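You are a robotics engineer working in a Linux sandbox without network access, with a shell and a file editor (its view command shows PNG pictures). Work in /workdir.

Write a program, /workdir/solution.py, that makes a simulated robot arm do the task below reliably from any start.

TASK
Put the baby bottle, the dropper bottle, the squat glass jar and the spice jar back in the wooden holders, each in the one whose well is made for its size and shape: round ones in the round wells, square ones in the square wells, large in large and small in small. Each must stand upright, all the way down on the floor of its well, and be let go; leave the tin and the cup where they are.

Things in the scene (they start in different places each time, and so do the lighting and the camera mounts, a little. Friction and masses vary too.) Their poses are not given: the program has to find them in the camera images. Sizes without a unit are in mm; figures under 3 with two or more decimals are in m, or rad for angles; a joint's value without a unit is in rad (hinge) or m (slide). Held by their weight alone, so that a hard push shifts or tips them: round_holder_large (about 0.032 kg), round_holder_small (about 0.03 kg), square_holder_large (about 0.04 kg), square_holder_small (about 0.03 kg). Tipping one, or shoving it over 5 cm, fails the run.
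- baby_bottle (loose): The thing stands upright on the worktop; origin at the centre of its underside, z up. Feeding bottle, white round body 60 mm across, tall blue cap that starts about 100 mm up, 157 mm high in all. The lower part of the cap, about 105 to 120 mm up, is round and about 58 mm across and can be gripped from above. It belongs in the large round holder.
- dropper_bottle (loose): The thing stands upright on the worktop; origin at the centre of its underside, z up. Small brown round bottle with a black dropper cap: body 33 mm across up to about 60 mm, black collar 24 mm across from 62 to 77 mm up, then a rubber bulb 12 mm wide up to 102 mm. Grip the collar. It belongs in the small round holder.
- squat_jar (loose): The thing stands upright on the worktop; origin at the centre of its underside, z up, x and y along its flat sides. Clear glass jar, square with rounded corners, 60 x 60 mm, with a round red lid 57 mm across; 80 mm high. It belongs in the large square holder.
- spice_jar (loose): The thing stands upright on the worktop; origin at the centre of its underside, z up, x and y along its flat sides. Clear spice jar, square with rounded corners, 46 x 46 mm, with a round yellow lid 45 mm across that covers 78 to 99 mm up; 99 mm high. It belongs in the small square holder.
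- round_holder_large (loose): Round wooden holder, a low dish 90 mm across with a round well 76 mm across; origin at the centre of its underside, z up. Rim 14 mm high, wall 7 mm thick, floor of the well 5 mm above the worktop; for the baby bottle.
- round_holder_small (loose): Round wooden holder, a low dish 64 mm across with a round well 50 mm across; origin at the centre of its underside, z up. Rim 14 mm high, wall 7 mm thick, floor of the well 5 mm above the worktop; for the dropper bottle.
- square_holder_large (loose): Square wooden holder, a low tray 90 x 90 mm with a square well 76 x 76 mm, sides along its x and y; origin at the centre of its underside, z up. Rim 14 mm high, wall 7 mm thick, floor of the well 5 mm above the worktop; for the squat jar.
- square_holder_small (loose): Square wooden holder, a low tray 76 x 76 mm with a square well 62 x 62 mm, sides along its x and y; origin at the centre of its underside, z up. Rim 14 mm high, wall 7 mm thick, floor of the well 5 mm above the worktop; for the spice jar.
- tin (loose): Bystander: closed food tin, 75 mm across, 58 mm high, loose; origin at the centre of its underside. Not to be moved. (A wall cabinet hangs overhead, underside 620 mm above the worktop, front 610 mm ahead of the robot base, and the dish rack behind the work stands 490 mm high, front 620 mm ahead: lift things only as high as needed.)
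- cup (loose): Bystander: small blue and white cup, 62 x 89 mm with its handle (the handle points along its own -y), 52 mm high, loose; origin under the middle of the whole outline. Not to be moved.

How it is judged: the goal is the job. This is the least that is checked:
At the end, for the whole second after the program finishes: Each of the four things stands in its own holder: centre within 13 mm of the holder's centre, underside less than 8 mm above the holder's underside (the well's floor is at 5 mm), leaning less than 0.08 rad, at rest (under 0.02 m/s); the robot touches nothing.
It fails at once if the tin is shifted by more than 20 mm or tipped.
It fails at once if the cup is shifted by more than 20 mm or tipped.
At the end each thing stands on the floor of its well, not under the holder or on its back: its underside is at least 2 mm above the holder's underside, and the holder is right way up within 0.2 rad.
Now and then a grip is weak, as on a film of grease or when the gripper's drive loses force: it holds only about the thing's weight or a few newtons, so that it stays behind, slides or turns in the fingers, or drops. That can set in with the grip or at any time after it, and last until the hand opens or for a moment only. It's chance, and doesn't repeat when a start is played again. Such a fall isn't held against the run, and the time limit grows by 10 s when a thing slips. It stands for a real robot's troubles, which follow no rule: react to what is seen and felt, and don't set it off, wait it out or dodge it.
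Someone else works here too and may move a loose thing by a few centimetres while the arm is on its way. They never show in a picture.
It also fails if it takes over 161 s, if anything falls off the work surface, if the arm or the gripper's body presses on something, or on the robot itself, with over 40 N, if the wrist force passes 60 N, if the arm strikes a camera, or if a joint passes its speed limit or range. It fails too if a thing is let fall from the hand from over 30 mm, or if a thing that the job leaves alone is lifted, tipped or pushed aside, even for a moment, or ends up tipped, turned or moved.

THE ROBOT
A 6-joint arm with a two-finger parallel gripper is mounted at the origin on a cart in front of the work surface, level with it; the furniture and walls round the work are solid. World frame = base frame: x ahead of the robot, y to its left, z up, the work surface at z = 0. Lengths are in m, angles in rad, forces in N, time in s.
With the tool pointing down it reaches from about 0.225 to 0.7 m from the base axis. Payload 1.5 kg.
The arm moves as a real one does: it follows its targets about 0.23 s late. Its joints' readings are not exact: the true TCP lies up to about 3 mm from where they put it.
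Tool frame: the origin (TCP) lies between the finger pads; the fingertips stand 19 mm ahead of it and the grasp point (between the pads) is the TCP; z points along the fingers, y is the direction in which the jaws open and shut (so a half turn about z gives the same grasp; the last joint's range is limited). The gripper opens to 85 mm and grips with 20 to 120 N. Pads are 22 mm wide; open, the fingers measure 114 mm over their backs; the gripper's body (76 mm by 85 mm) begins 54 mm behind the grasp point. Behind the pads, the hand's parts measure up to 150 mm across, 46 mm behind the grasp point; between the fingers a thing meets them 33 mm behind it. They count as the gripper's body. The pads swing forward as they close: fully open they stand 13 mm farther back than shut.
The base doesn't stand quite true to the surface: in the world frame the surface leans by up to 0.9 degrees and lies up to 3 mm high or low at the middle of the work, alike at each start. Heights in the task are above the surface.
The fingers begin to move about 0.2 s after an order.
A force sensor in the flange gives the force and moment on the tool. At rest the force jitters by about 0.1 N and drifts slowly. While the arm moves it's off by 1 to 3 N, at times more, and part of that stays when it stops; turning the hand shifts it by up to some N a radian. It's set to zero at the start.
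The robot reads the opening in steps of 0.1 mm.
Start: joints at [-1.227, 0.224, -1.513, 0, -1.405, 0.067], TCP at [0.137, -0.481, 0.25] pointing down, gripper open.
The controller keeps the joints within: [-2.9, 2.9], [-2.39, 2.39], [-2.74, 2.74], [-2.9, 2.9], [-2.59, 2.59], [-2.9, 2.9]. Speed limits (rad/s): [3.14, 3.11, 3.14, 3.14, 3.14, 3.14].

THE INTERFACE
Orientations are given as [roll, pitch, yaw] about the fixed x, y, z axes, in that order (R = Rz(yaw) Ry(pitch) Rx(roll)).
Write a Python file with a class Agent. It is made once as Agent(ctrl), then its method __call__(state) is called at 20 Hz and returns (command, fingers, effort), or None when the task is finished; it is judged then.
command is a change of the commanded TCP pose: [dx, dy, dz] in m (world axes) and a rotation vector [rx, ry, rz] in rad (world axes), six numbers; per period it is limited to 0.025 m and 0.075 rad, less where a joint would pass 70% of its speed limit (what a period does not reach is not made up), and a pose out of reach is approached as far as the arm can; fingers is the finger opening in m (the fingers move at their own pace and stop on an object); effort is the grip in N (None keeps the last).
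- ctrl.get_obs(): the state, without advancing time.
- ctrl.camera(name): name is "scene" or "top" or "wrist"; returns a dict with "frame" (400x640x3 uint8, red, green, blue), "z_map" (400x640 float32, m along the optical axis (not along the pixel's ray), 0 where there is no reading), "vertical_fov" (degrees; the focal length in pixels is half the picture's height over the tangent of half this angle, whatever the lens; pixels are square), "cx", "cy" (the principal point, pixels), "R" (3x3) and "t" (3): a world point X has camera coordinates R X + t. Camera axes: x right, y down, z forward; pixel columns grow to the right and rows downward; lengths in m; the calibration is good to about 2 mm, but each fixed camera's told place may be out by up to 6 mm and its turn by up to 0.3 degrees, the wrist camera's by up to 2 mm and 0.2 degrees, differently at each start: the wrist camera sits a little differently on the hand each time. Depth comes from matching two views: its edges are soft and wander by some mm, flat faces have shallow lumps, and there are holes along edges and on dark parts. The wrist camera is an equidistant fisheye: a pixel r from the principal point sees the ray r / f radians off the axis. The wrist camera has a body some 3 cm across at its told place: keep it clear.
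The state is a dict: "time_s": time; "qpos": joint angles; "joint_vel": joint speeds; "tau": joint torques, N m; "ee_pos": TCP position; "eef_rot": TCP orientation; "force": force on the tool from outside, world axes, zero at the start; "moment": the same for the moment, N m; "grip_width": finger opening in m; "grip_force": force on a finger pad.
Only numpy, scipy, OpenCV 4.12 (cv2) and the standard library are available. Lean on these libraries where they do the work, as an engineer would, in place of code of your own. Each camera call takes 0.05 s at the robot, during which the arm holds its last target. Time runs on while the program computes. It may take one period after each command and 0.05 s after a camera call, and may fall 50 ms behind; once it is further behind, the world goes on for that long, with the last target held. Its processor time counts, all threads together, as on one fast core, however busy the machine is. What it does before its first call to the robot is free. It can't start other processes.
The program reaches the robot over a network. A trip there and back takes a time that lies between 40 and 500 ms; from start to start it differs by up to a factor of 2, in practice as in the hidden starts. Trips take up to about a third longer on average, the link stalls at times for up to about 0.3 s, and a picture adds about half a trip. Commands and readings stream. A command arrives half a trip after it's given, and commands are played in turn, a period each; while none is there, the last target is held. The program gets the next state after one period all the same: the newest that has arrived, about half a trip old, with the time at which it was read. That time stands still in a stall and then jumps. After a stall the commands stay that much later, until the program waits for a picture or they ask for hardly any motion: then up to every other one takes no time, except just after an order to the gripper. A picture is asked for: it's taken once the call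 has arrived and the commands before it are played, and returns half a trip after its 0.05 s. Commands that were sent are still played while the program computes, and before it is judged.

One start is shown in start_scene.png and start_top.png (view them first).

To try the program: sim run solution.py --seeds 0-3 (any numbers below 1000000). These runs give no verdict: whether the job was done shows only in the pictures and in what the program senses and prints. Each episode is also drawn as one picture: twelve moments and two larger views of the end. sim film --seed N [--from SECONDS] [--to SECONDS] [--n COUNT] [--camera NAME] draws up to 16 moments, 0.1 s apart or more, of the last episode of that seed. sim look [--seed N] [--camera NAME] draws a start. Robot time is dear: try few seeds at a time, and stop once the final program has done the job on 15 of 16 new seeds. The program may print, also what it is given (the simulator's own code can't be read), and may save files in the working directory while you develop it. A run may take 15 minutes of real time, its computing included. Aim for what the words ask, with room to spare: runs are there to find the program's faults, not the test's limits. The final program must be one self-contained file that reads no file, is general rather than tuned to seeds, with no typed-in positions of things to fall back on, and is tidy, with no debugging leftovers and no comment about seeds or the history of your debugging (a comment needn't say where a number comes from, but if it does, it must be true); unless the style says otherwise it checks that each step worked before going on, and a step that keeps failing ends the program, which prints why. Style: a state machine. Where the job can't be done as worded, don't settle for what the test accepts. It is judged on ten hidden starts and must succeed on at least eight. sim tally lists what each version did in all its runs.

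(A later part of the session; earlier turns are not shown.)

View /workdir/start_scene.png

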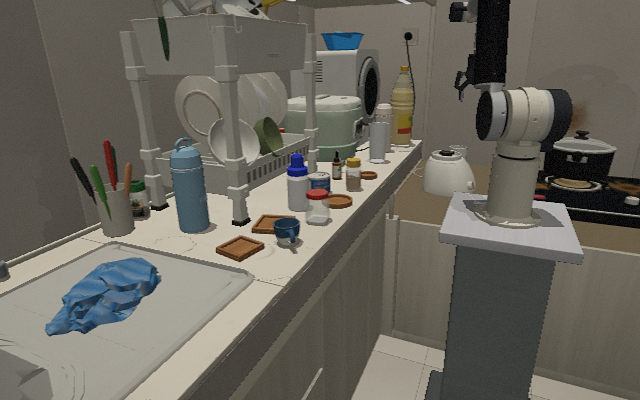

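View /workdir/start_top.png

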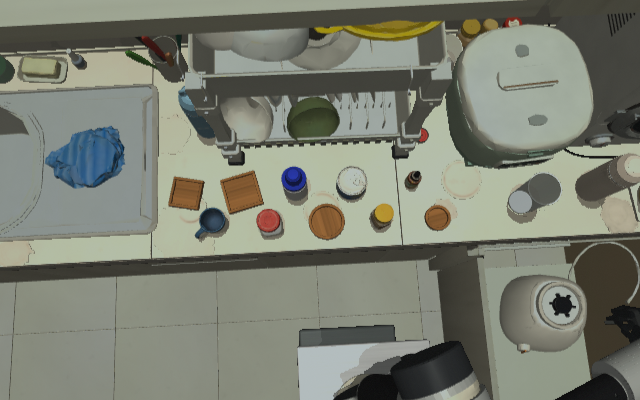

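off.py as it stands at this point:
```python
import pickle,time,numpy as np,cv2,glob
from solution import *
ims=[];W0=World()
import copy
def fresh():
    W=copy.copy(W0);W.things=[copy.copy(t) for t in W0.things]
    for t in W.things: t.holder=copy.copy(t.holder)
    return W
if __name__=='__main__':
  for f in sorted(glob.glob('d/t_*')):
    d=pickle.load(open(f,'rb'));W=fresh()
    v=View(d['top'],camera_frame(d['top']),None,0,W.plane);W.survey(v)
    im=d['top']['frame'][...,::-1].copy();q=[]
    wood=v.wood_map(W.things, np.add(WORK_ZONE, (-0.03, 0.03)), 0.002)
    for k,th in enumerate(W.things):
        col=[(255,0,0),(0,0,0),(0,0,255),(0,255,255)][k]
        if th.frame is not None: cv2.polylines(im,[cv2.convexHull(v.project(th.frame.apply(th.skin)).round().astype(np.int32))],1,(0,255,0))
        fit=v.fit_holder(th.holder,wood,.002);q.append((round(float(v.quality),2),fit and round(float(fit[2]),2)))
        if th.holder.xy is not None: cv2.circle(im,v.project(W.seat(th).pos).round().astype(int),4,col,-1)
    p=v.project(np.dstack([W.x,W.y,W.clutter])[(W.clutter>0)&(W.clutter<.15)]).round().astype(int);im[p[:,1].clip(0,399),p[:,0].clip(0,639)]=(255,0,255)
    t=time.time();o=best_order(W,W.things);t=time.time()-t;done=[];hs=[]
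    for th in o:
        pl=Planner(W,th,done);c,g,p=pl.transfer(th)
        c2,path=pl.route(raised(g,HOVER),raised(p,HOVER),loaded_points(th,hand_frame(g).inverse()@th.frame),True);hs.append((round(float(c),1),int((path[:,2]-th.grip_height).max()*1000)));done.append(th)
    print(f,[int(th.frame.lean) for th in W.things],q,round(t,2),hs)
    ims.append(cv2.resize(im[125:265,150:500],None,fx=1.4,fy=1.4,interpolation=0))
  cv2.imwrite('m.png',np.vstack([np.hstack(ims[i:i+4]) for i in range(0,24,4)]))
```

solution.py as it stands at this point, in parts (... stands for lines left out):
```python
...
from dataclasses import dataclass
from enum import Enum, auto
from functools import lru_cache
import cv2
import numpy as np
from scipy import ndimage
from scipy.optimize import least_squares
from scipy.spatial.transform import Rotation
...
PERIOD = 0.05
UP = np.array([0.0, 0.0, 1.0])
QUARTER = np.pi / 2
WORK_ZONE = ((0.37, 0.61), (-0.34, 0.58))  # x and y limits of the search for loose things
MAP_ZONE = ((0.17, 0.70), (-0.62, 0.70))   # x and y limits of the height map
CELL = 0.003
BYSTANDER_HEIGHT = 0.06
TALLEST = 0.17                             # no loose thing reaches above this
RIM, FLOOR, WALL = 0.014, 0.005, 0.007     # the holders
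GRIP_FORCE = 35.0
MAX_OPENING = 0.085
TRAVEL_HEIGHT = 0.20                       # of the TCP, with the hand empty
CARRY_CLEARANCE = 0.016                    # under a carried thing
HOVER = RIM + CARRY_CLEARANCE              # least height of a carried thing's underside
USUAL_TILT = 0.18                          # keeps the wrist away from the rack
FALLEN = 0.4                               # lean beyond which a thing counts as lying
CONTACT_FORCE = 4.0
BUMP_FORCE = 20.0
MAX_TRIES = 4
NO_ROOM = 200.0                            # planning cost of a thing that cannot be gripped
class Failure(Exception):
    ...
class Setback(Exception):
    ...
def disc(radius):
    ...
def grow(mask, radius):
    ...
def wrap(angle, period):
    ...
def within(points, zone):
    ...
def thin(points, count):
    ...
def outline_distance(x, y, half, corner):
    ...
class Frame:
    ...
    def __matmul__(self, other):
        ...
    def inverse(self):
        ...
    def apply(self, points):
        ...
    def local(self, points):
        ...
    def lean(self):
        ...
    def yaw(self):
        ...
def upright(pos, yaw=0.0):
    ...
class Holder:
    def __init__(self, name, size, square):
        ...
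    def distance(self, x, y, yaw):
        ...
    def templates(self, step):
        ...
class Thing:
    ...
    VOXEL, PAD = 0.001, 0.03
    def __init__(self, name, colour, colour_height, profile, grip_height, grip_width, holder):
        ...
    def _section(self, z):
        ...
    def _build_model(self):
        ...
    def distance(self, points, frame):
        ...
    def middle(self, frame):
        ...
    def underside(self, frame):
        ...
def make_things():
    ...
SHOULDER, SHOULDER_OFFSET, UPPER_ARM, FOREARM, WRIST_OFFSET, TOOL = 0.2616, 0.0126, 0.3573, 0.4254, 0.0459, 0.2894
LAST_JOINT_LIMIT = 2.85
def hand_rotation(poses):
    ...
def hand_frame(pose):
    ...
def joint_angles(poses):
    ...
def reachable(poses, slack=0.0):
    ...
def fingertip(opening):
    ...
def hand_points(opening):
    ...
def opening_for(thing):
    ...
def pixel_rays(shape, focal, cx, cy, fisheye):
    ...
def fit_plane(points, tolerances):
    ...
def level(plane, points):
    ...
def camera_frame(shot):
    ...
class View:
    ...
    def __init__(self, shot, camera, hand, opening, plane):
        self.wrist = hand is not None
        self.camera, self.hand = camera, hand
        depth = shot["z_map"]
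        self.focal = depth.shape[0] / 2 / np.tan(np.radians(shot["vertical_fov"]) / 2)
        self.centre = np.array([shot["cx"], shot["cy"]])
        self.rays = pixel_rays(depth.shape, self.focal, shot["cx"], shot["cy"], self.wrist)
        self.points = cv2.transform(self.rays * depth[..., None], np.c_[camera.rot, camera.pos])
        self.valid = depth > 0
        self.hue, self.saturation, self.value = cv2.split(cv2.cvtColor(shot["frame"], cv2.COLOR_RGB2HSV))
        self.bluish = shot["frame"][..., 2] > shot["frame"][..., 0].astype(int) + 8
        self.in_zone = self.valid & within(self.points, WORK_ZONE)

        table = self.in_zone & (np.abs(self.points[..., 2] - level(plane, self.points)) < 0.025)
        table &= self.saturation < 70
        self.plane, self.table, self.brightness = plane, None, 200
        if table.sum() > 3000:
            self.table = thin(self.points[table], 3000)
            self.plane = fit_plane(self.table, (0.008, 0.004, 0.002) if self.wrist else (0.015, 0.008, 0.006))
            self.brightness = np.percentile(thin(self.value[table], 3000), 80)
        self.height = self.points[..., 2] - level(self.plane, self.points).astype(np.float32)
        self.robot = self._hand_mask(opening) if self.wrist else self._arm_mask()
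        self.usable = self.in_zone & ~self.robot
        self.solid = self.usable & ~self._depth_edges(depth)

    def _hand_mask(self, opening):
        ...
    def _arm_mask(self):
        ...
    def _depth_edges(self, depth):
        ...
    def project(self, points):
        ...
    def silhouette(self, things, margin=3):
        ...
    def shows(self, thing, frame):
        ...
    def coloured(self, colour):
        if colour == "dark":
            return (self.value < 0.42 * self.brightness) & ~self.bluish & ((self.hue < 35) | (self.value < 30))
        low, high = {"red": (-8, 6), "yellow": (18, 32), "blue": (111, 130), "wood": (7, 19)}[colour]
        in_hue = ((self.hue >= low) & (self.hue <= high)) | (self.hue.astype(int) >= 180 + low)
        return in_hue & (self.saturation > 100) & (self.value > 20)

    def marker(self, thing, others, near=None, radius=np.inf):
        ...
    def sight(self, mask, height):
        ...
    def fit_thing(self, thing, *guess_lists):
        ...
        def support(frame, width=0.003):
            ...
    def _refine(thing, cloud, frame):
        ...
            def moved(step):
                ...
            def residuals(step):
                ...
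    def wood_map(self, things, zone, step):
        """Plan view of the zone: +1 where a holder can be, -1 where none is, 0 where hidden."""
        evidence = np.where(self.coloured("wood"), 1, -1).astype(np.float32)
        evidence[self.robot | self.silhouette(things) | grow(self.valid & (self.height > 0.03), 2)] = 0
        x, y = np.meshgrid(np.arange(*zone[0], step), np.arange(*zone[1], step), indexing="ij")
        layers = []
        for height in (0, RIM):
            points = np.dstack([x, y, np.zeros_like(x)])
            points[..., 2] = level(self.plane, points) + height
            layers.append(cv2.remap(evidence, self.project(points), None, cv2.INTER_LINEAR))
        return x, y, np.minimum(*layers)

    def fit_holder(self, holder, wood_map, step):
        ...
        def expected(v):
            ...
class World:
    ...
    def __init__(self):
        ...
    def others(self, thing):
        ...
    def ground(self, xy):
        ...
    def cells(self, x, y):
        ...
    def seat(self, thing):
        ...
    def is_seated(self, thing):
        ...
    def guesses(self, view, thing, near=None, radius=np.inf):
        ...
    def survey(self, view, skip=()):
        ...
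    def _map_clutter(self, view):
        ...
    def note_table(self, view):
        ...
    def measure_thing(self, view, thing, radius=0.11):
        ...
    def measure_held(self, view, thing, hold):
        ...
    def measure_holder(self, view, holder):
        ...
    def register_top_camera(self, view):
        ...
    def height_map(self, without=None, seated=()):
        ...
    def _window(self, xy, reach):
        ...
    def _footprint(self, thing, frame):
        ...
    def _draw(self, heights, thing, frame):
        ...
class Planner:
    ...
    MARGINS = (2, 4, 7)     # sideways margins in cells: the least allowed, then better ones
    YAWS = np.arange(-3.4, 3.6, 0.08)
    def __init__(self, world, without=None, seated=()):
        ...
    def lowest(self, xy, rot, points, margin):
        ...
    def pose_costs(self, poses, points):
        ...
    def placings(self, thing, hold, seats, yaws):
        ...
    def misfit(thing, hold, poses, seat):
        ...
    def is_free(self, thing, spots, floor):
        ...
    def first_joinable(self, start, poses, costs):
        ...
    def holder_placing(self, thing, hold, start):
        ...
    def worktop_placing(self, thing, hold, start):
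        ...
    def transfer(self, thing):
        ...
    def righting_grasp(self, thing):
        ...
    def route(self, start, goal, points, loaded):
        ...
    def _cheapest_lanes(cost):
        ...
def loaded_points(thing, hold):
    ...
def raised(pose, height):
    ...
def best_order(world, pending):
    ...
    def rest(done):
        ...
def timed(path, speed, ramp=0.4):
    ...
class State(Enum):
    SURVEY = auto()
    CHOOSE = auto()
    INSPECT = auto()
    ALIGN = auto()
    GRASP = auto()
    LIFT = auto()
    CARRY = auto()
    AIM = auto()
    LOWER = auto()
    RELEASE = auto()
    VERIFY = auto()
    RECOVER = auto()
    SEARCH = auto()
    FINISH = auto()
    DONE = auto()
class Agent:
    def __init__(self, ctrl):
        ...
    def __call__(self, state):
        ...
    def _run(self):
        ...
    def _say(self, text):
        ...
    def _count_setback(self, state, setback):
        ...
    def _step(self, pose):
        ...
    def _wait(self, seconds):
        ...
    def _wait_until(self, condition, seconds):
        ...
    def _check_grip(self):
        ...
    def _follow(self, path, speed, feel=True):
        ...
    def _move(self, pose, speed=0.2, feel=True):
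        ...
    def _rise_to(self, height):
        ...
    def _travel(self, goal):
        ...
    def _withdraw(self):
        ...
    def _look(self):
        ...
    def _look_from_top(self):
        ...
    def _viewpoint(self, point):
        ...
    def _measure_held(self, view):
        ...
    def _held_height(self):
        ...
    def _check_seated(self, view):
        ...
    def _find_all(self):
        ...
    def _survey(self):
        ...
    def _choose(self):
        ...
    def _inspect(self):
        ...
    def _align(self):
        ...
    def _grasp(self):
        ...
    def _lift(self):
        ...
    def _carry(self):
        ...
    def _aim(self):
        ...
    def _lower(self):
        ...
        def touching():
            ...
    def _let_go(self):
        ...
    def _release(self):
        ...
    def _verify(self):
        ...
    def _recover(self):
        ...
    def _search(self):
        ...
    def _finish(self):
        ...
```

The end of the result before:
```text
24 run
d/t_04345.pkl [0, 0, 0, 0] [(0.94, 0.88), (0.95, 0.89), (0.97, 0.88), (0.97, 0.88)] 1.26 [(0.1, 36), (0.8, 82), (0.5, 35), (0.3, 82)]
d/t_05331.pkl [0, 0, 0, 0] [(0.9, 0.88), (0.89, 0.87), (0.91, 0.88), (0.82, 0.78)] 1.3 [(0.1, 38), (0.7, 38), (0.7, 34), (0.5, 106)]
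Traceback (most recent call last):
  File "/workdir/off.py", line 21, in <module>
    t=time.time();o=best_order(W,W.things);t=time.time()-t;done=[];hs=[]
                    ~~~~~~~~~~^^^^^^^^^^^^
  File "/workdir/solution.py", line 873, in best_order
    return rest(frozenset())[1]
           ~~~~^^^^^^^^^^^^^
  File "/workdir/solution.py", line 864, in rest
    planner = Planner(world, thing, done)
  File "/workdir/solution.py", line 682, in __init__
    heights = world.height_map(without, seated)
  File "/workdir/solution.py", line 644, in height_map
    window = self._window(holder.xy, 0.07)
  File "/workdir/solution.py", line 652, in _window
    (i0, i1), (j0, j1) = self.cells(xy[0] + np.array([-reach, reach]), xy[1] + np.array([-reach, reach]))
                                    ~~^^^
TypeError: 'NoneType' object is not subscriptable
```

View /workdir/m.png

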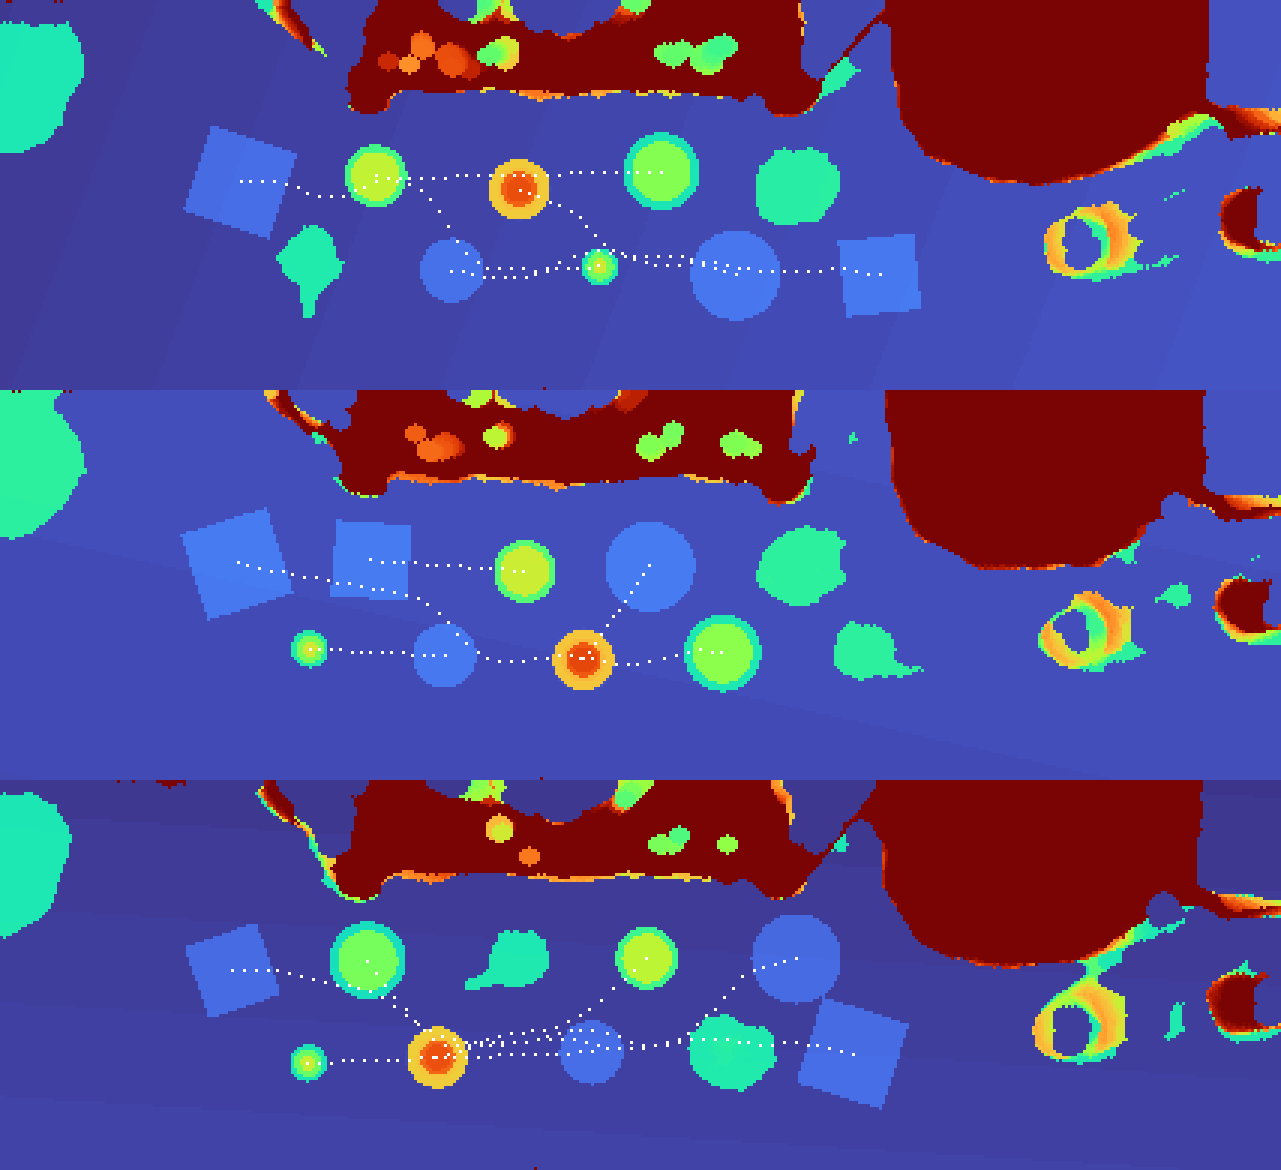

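```bash
cd /workdir; wc -l solution.py; cat > col.py <<'E'
from off import *
ims=[]
for f in sorted(glob.glob('d/t_*')):
    d=pickle.load(open(f,'rb'));W=fresh()
    v=View(d['top'],camera_frame(d['top']),None,0,W.plane);W.survey(v)
    m=v.in_zone&(v.height<.02)&(v.saturation>90)&(v.hue<40)
    t=v.in_zone&(abs(v.height)<.006)&(v.saturation<70)
    o=[]
    for lo,hi,h in ((14,40,.09),(-1,8,.07),(100,135,.11)):
        k=v.in_zone&(v.height>h)&(v.height<.16)&(v.saturation>90)&(v.hue>lo)&(v.hue<hi);o.append(np.percentile(v.hue[k],[5,50,95]))
    print(f[4:9],[t.holder.xy is not None for t in W.things].count(False),'wood',np.percentile(v.hue[m],[3,50,97]),np.percentile(v.saturation[m],[10,50]),'table',np.median(d['top']['frame'][t],0),np.median(v.saturation[t]),*o)
    if any(t.holder.xy is None for t in W.things):
        e=v.wood_map(W.things, np.add(WORK_ZONE, (-0.03, 0.03)), 0.002)[2][::-1,::-1]
        ims.append(np.hstack([cv2.resize(d['top']['frame'][125:265,150:500,::-1],(875,350),interpolation=0),cv2.resize(np.dstack([e*127+127]*3).astype(np.uint8),(1100,350),interpolation=0)]))
cv2.imwrite('m.png',np.vstack(ims[:5]))
E
python3 col.py
```

View /workdir/m.png

```text
1270 solution.py
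04345 0 wood [15. 15. 16.] [142. 149.] table [167. 165. 148.] 27.0 [22. 22. 23.] [2. 3. 4.] [116. 116. 117.]
05331 0 wood [13. 14. 15.] [118. 126.] table [151. 151. 138.] 22.0 [22. 22. 23.] [2. 3. 4.] [117. 117. 118.]
07102 1 wood [14. 14. 15.] [111. 138.] table [172. 180. 165.] 20.0 [22. 22. 24.] [3. 3. 5.] [117. 117. 118.]
17590 0 wood [13. 14. 14.] [146. 150.] table [173. 171. 156.] 25.0 [22. 22. 23.] [2.  2.  3.7] [116. 116. 117.]
19311 0 wood [14. 15. 15.] [152. 156.] table [155. 151. 134.] 35.0 [21. 22. 22.] [2. 3. 4.] [116. 116. 117.]
22788 0 wood [14. 15. 15.] [120. 136.] table [165. 163. 149.] 24.0 [22. 22. 22.] [2. 3. 4.] [117. 118. 119.]
22997 0 wood [14. 14. 15.] [141. 153.] table [180. 180. 165.] 21.0 [22. 23. 23.] [2. 2. 3.] [116. 117. 118.]
24755 0 wood [14. 14. 15.] [148. 155.] table [165. 160. 141.] 35.0 [21. 22. 22.] [2. 3. 4.] [116. 116. 117.]
25548 0 wood [14. 14. 15.] [150. 154.] table [153. 155. 140.] 23.0 [22. 22. 22.] [2. 2. 4.] [116. 116. 117.]
34652 0 wood [15. 16. 17.] [145. 149.] table [157. 157. 141.] 26.0 [23. 23. 23.] [2. 3. 4.] [116. 116. 117.]
34756 0 wood [14. 15. 15.] [130. 155.] table [164. 172. 168.] 12.0 [23. 23. 24.] [2. 2. 4.] [116. 116. 118.]
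39467 0 wood [14. 14. 15.] [150. 153.] table [187. 185. 167.] 26.0 [22. 22. 22.] [2. 2. 4.] [116. 116. 117.]
46901 0 wood [14. 15. 15.] [150.2 159. ] table [153. 146. 125.] 45.0 [21. 21. 22.] [3. 3. 5.] [116. 116. 117.]
51806 0 wood [14. 14. 15.] [116. 126.] table [161. 158. 140.] 33.0 [21. 21. 22.] [3. 4. 5.] [118. 119. 119.]
56497 0 wood [13. 14. 14.] [145. 149.] table [174. 173. 157.] 25.0 [22. 23. 23.] [2. 2. 4.] [116. 116. 117.]
58963 0 wood [13. 14. 14.] [155. 159.] table [154. 161. 152.] 14.0 [22. 23. 23.] [2. 2. 4.] [116. 116. 117.]
61394 0 wood [15. 15. 15.] [150. 153.] table [179. 187. 183.] 11.0 [23. 23. 25.] [2. 2. 4.] [116. 116. 117.]
82048 0 wood [14. 14. 15.] [157. 160.] table [165. 172. 173.] 12.0 [25. 26. 27.] [2. 3. 4.] [116. 116. 117.]
82720 0 wood [14. 15. 15.] [151. 155.] table [182. 190. 176.] 19.0 [22. 22. 23.] [2. 3. 4.] [116. 116. 117.]
89018 0 wood [14. 15. 15.] [150. 156.] table [178. 184. 175.] 12.0 [23. 23. 24.] [2. 3. 4.] [116. 116. 117.]
90559 0 wood [15. 15. 16.] [146. 153.] table [157. 155. 139.] 27.0 [22. 22. 23.] [2. 2. 4.] [116. 116. 117.]
93840 0 wood [14. 15. 16.] [145. 152.] table [145. 142. 125.] 35.0 [22. 22. 23.] [2. 3. 5.] [115. 116. 117.]
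95487 0 wood [14. 15. 15.] [130. 140.] table [165. 169. 158.] 17.0 [22. 22. 23.] [2. 3. 4.] [116. 117. 117.]
95846 0 wood [14. 14. 15.] [117. 131.] table [183. 188. 164.] 33.0 [21. 21. 21.] [4. 4. 5.] [117. 117. 118.]
```

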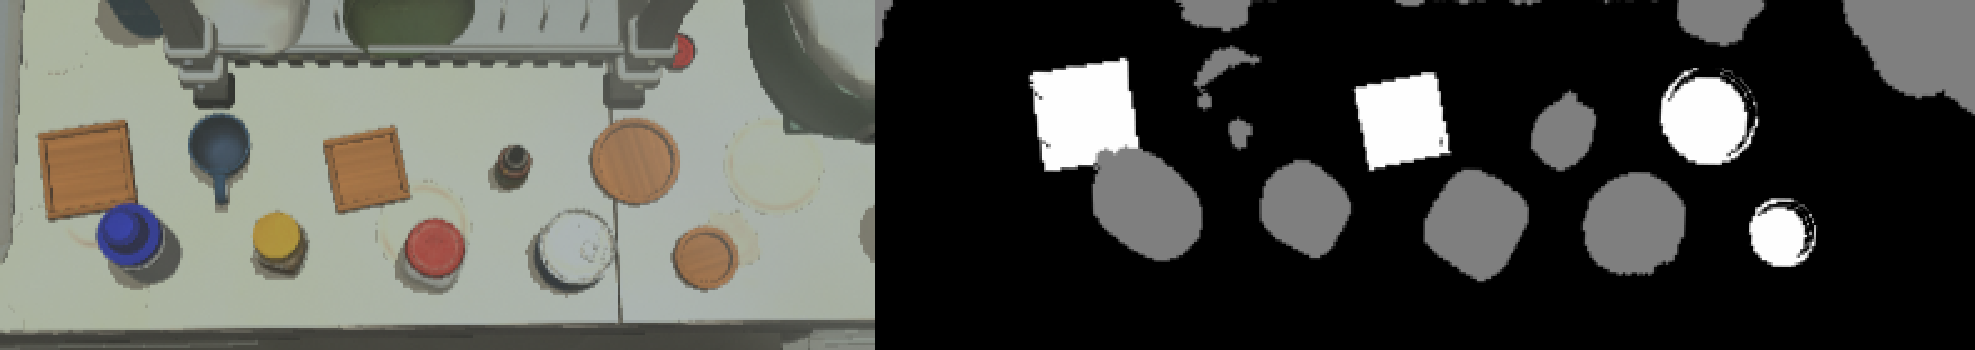

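```bash
cd /workdir; cat > ed.py <<'E'
class Ed:
    def __init__(s,f='solution.py'): s.f=f; s.s=open(f).read()
    def rep(s,a,b):
        assert s.s.count(a)==1,(s.s.count(a),a); s.s=s.s.replace(a,b)
    def between(s,a,b,new):
        i=s.s.index(a); j=s.s.index(b,i) if b else len(s.s); s.s=s.s[:i]+new+s.s[j:]
    def save(s): open(s.f,'w').write(s.s)
E
python3 - <<'E'
from ed import Ed
e=Ed()
e.between('        table &= self.saturation < 70','        self.height =','''        self.plane, self.table, self.brightness, self.vivid = plane, None, 200, 70
        if table.sum() > 4000:
            self.vivid = max(62, np.median(thin(self.saturation[table], 3000)) + 35)
            table &= self.saturation < self.vivid
            self.table = thin(self.points[table], 3000)
            self.plane = fit_plane(self.table, (0.008, 0.004, 0.002) if self.wrist else (0.015, 0.008, 0.006))
            self.brightness = np.percentile(thin(self.value[table], 3000), 80)
''')
e.rep('''{"red": (-8, 6), "yellow": (18, 32), "blue": (111, 130), "wood": (7, 19)}''','''{"red": (-8, 7), "yellow": (18, 34), "blue": (111, 130), "wood": (7, 21)}''')
e.rep('''(self.saturation > 100) & (self.value > 20)''','''(self.saturation > self.vivid + (0 if colour == "wood" else 20)) & (self.value > 20)''')
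e.rep('''        evidence = np.where(self.coloured("wood"), 1, -1).astype(np.float32)
''','''        wood = cv2.morphologyEx(self.coloured("wood").astype(np.uint8), cv2.MORPH_CLOSE, disc(1 + self.wrist))
        evidence = 2 * wood.astype(np.float32) - 1
''')
e.save()
E
sed -i 's/round(float(v.quality),2)/round(float(v.quality),2)/' off.py; OMP_NUM_THREADS=1 python3 off.py
```

View /workdir/m.png

```text
d/t_04345.pkl [0, 0, 0, 0] [(0.98, 0.87), (0.99, 0.89), (1.0, 0.88), (0.99, 0.88)] 1.08 [(0.5, 35), (0.3, 82), (1.3, 82), (0.1, 36)]
d/t_05331.pkl [0, 0, 0, 0] [(0.98, 0.88), (0.97, 0.88), (0.95, 0.88), (0.97, 0.79)] 1.21 [(0.1, 39), (0.7, 38), (0.7, 34), (0.5, 107)]
d/t_07102.pkl [0, 0, 0, 0] [(0.92, 0.89), (0.93, 0.89), (0.98, 0.77), (0.98, 0.89)] 1.14 [(0.0, 38), (0.8, 77), (0.5, 36), (0.8, 35)]
d/t_17590.pkl [0, 0, 0, 0] [(0.96, 0.89), (0.98, 0.88), (0.98, 0.89), (0.99, 0.9)] 1.13 [(0.1, 35), (0.8, 76), (0.5, 36), (0.2, 63)]
d/t_19311.pkl [0, 0, 0, 0] [(0.96, 0.88), (0.98, 0.88), (0.98, 0.9), (0.98, 0.88)] 0.81 [(0.3, 41), (0.8, 40), (0.5, 41), (1.2, 41)]
d/t_22788.pkl [0, 0, 0, 0] [(0.97, 0.89), (0.98, 0.89), (0.99, 0.87), (0.99, 0.88)] 0.95 [(0.5, 40), (0.0, 41), (0.7, 77), (0.7, 41)]
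d/t_22997.pkl [0, 0, 0, 0] [(0.97, 0.88), (0.96, 0.88), (0.96, 0.89), (0.98, 0.88)] 1.25 [(0.0, 45), (0.3, 44), (0.8, 44), (0.8, 86)]
d/t_24755.pkl [0, 0, 0, 0] [(0.98, 0.88), (0.98, 0.88), (1.0, 0.88), (0.99, 0.89)] 1.32 [(0.8, 85), (0.6, 85), (0.0, 41), (0.5, 41)]
d/t_25548.pkl [0, 0, 0, 0] [(0.97, 0.88), (0.98, 0.89), (0.98, 0.88), (0.97, 0.88)] 1.27 [(0.5, 42), (0.2, 84), (0.8, 41), (0.7, 83)]
d/t_34652.pkl [0, 0, 0, 0] [(0.99, 0.88), (0.97, 0.88), (0.97, 0.9), (0.98, 0.89)] 1.18 [(0.0, 39), (0.8, 76), (0.5, 36), (0.1, 37)]
Traceback (most recent call last):
  File "/workdir/off.py", line 21, in <module>
    t=time.time();o=best_order(W,W.things);t=time.time()-t;done=[];hs=[]
                    ~~~~~~~~~~^^^^^^^^^^^^
  File "/workdir/solution.py", line 875, in best_order
    return rest(frozenset())[1]
           ~~~~^^^^^^^^^^^^^
  File "/workdir/solution.py", line 866, in rest
    planner = Planner(world, thing, done)
  File "/workdir/solution.py", line 684, in __init__
    heights = world.height_map(without, seated)
  File "/workdir/solution.py", line 650, in height_map
    self._draw(heights, thing, self.seat(thing) if thing in seated else thing.frame)
    ~~~~~~~~~~^^^^^^^^^^^^^^^^^^^^^^^^^^^^^^^^^^^^^^^^^^^^^^^^^^^^^^^^^^^^^^^^^^^^^^
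  File "/workdir/solution.py", line 663, in _draw
    if frame.lean > 0.1:
       ^^^^^^^^^^
AttributeError: 'NoneType' object has no attribute 'lean'
```

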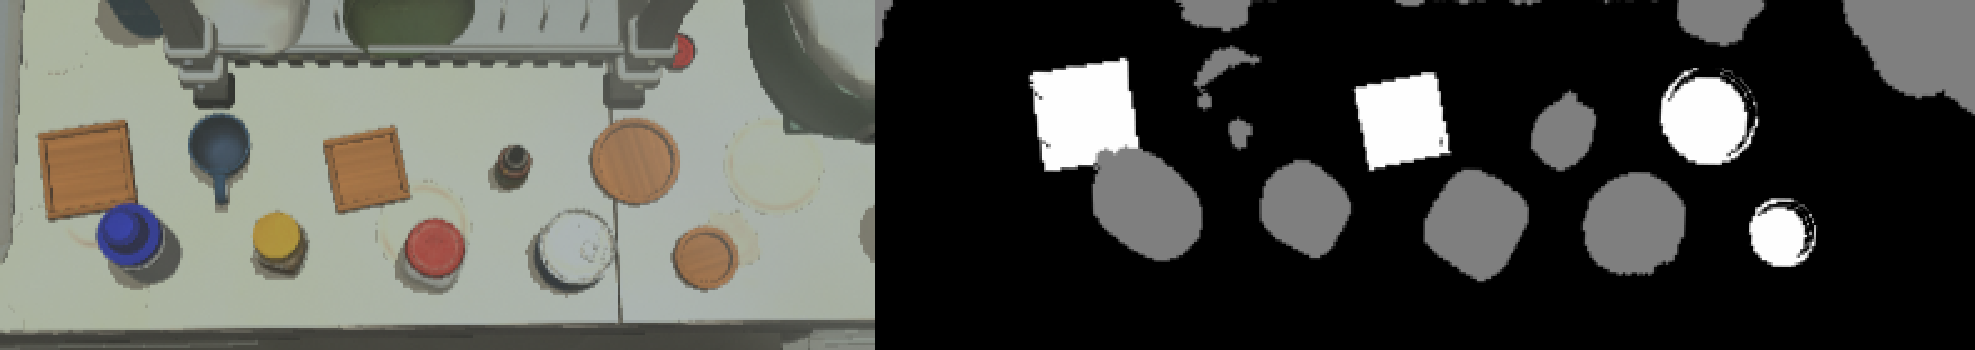

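```bash
cd /workdir; cat > col.py <<'E'
from off import *
ims=[]
for f in sorted(glob.glob('d/t_*')):
    d=pickle.load(open(f,'rb'));W=fresh()
    v=View(d['top'],camera_frame(d['top']),None,0,W.plane);W.survey(v)
    th=W.things[1];m=v.marker(th,W.others(th))
    print(f,[t.frame is None for t in W.things],m is not None and (m.sum(),np.percentile(v.height[m&v.valid],90).round(3)),v.brightness)
    im=d['top']['frame'][...,::-1].copy();k=v.coloured('dark')&v.usable&(v.height>.02);im[k]=(0,0,255)
    if m is not None: im[m]=(0,255,0)
    ims.append(cv2.resize(im[125:265,150:500],None,fx=1.4,fy=1.4,interpolation=0))
cv2.imwrite('m.png',np.vstack([np.hstack(ims[i:i+4]) for i in range(0,24,4)]))
E
python3 col.py
```

View /workdir/m.png

```text
d/t_04345.pkl [False, False, False, False] (np.int64(74), np.float32(0.078)) 169.0
d/t_05331.pkl [False, False, False, False] (np.int64(47), np.float32(0.082)) 152.0
d/t_07102.pkl [False, False, False, False] (np.int64(59), np.float32(0.068)) 181.0
d/t_17590.pkl [False, False, False, False] (np.int64(117), np.float32(0.077)) 175.0
d/t_19311.pkl [False, False, False, False] (np.int64(157), np.float32(0.078)) 157.0
d/t_22788.pkl [False, False, False, False] (np.int64(116), np.float32(0.073)) 167.0
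d/t_22997.pkl [False, False, False, False] (np.int64(129), np.float32(0.073)) 182.0
d/t_24755.pkl [False, False, False, False] (np.int64(106), np.float32(0.077)) 168.0
d/t_25548.pkl [False, False, False, False] (np.int64(99), np.float32(0.075)) 156.0
d/t_34652.pkl [False, False, False, False] (np.int64(155), np.float32(0.074)) 161.0
d/t_34756.pkl [False, True, False, False] False 173.0
d/t_39467.pkl [False, False, False, False] (np.int64(146), np.float32(0.075)) 189.0
d/t_46901.pkl [False, False, False, False] (np.int64(68), np.float32(0.076)) 155.0
d/t_51806.pkl [False, False, False, False] (np.int64(69), np.float32(0.079)) 163.0
d/t_56497.pkl [False, False, False, False] (np.int64(114), np.float32(0.083)) 181.0
d/t_58963.pkl [False, False, False, False] (np.int64(137), np.float32(0.07)) 162.0
d/t_61394.pkl [False, False, False, False] (np.int64(107), np.float32(0.074)) 187.0
d/t_82048.pkl [False, False, False, False] (np.int64(121), np.float32(0.079)) 173.0
d/t_82720.pkl [False, False, False, False] (np.int64(137), np.float32(0.069)) 191.0
d/t_89018.pkl [False, False, False, False] (np.int64(108), np.float32(0.079)) 185.0
d/t_90559.pkl [False, False, False, False] (np.int64(70), np.float32(0.084)) 159.0
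d/t_93840.pkl [False, False, False, False] (np.int64(97), np.float32(0.083)) 146.0
d/t_95487.pkl [False, False, False, False] (np.int64(64), np.float32(0.069)) 170.0
d/t_95846.pkl [False, False, False, False] (np.int64(87), np.float32(0.071)) 190.0
```

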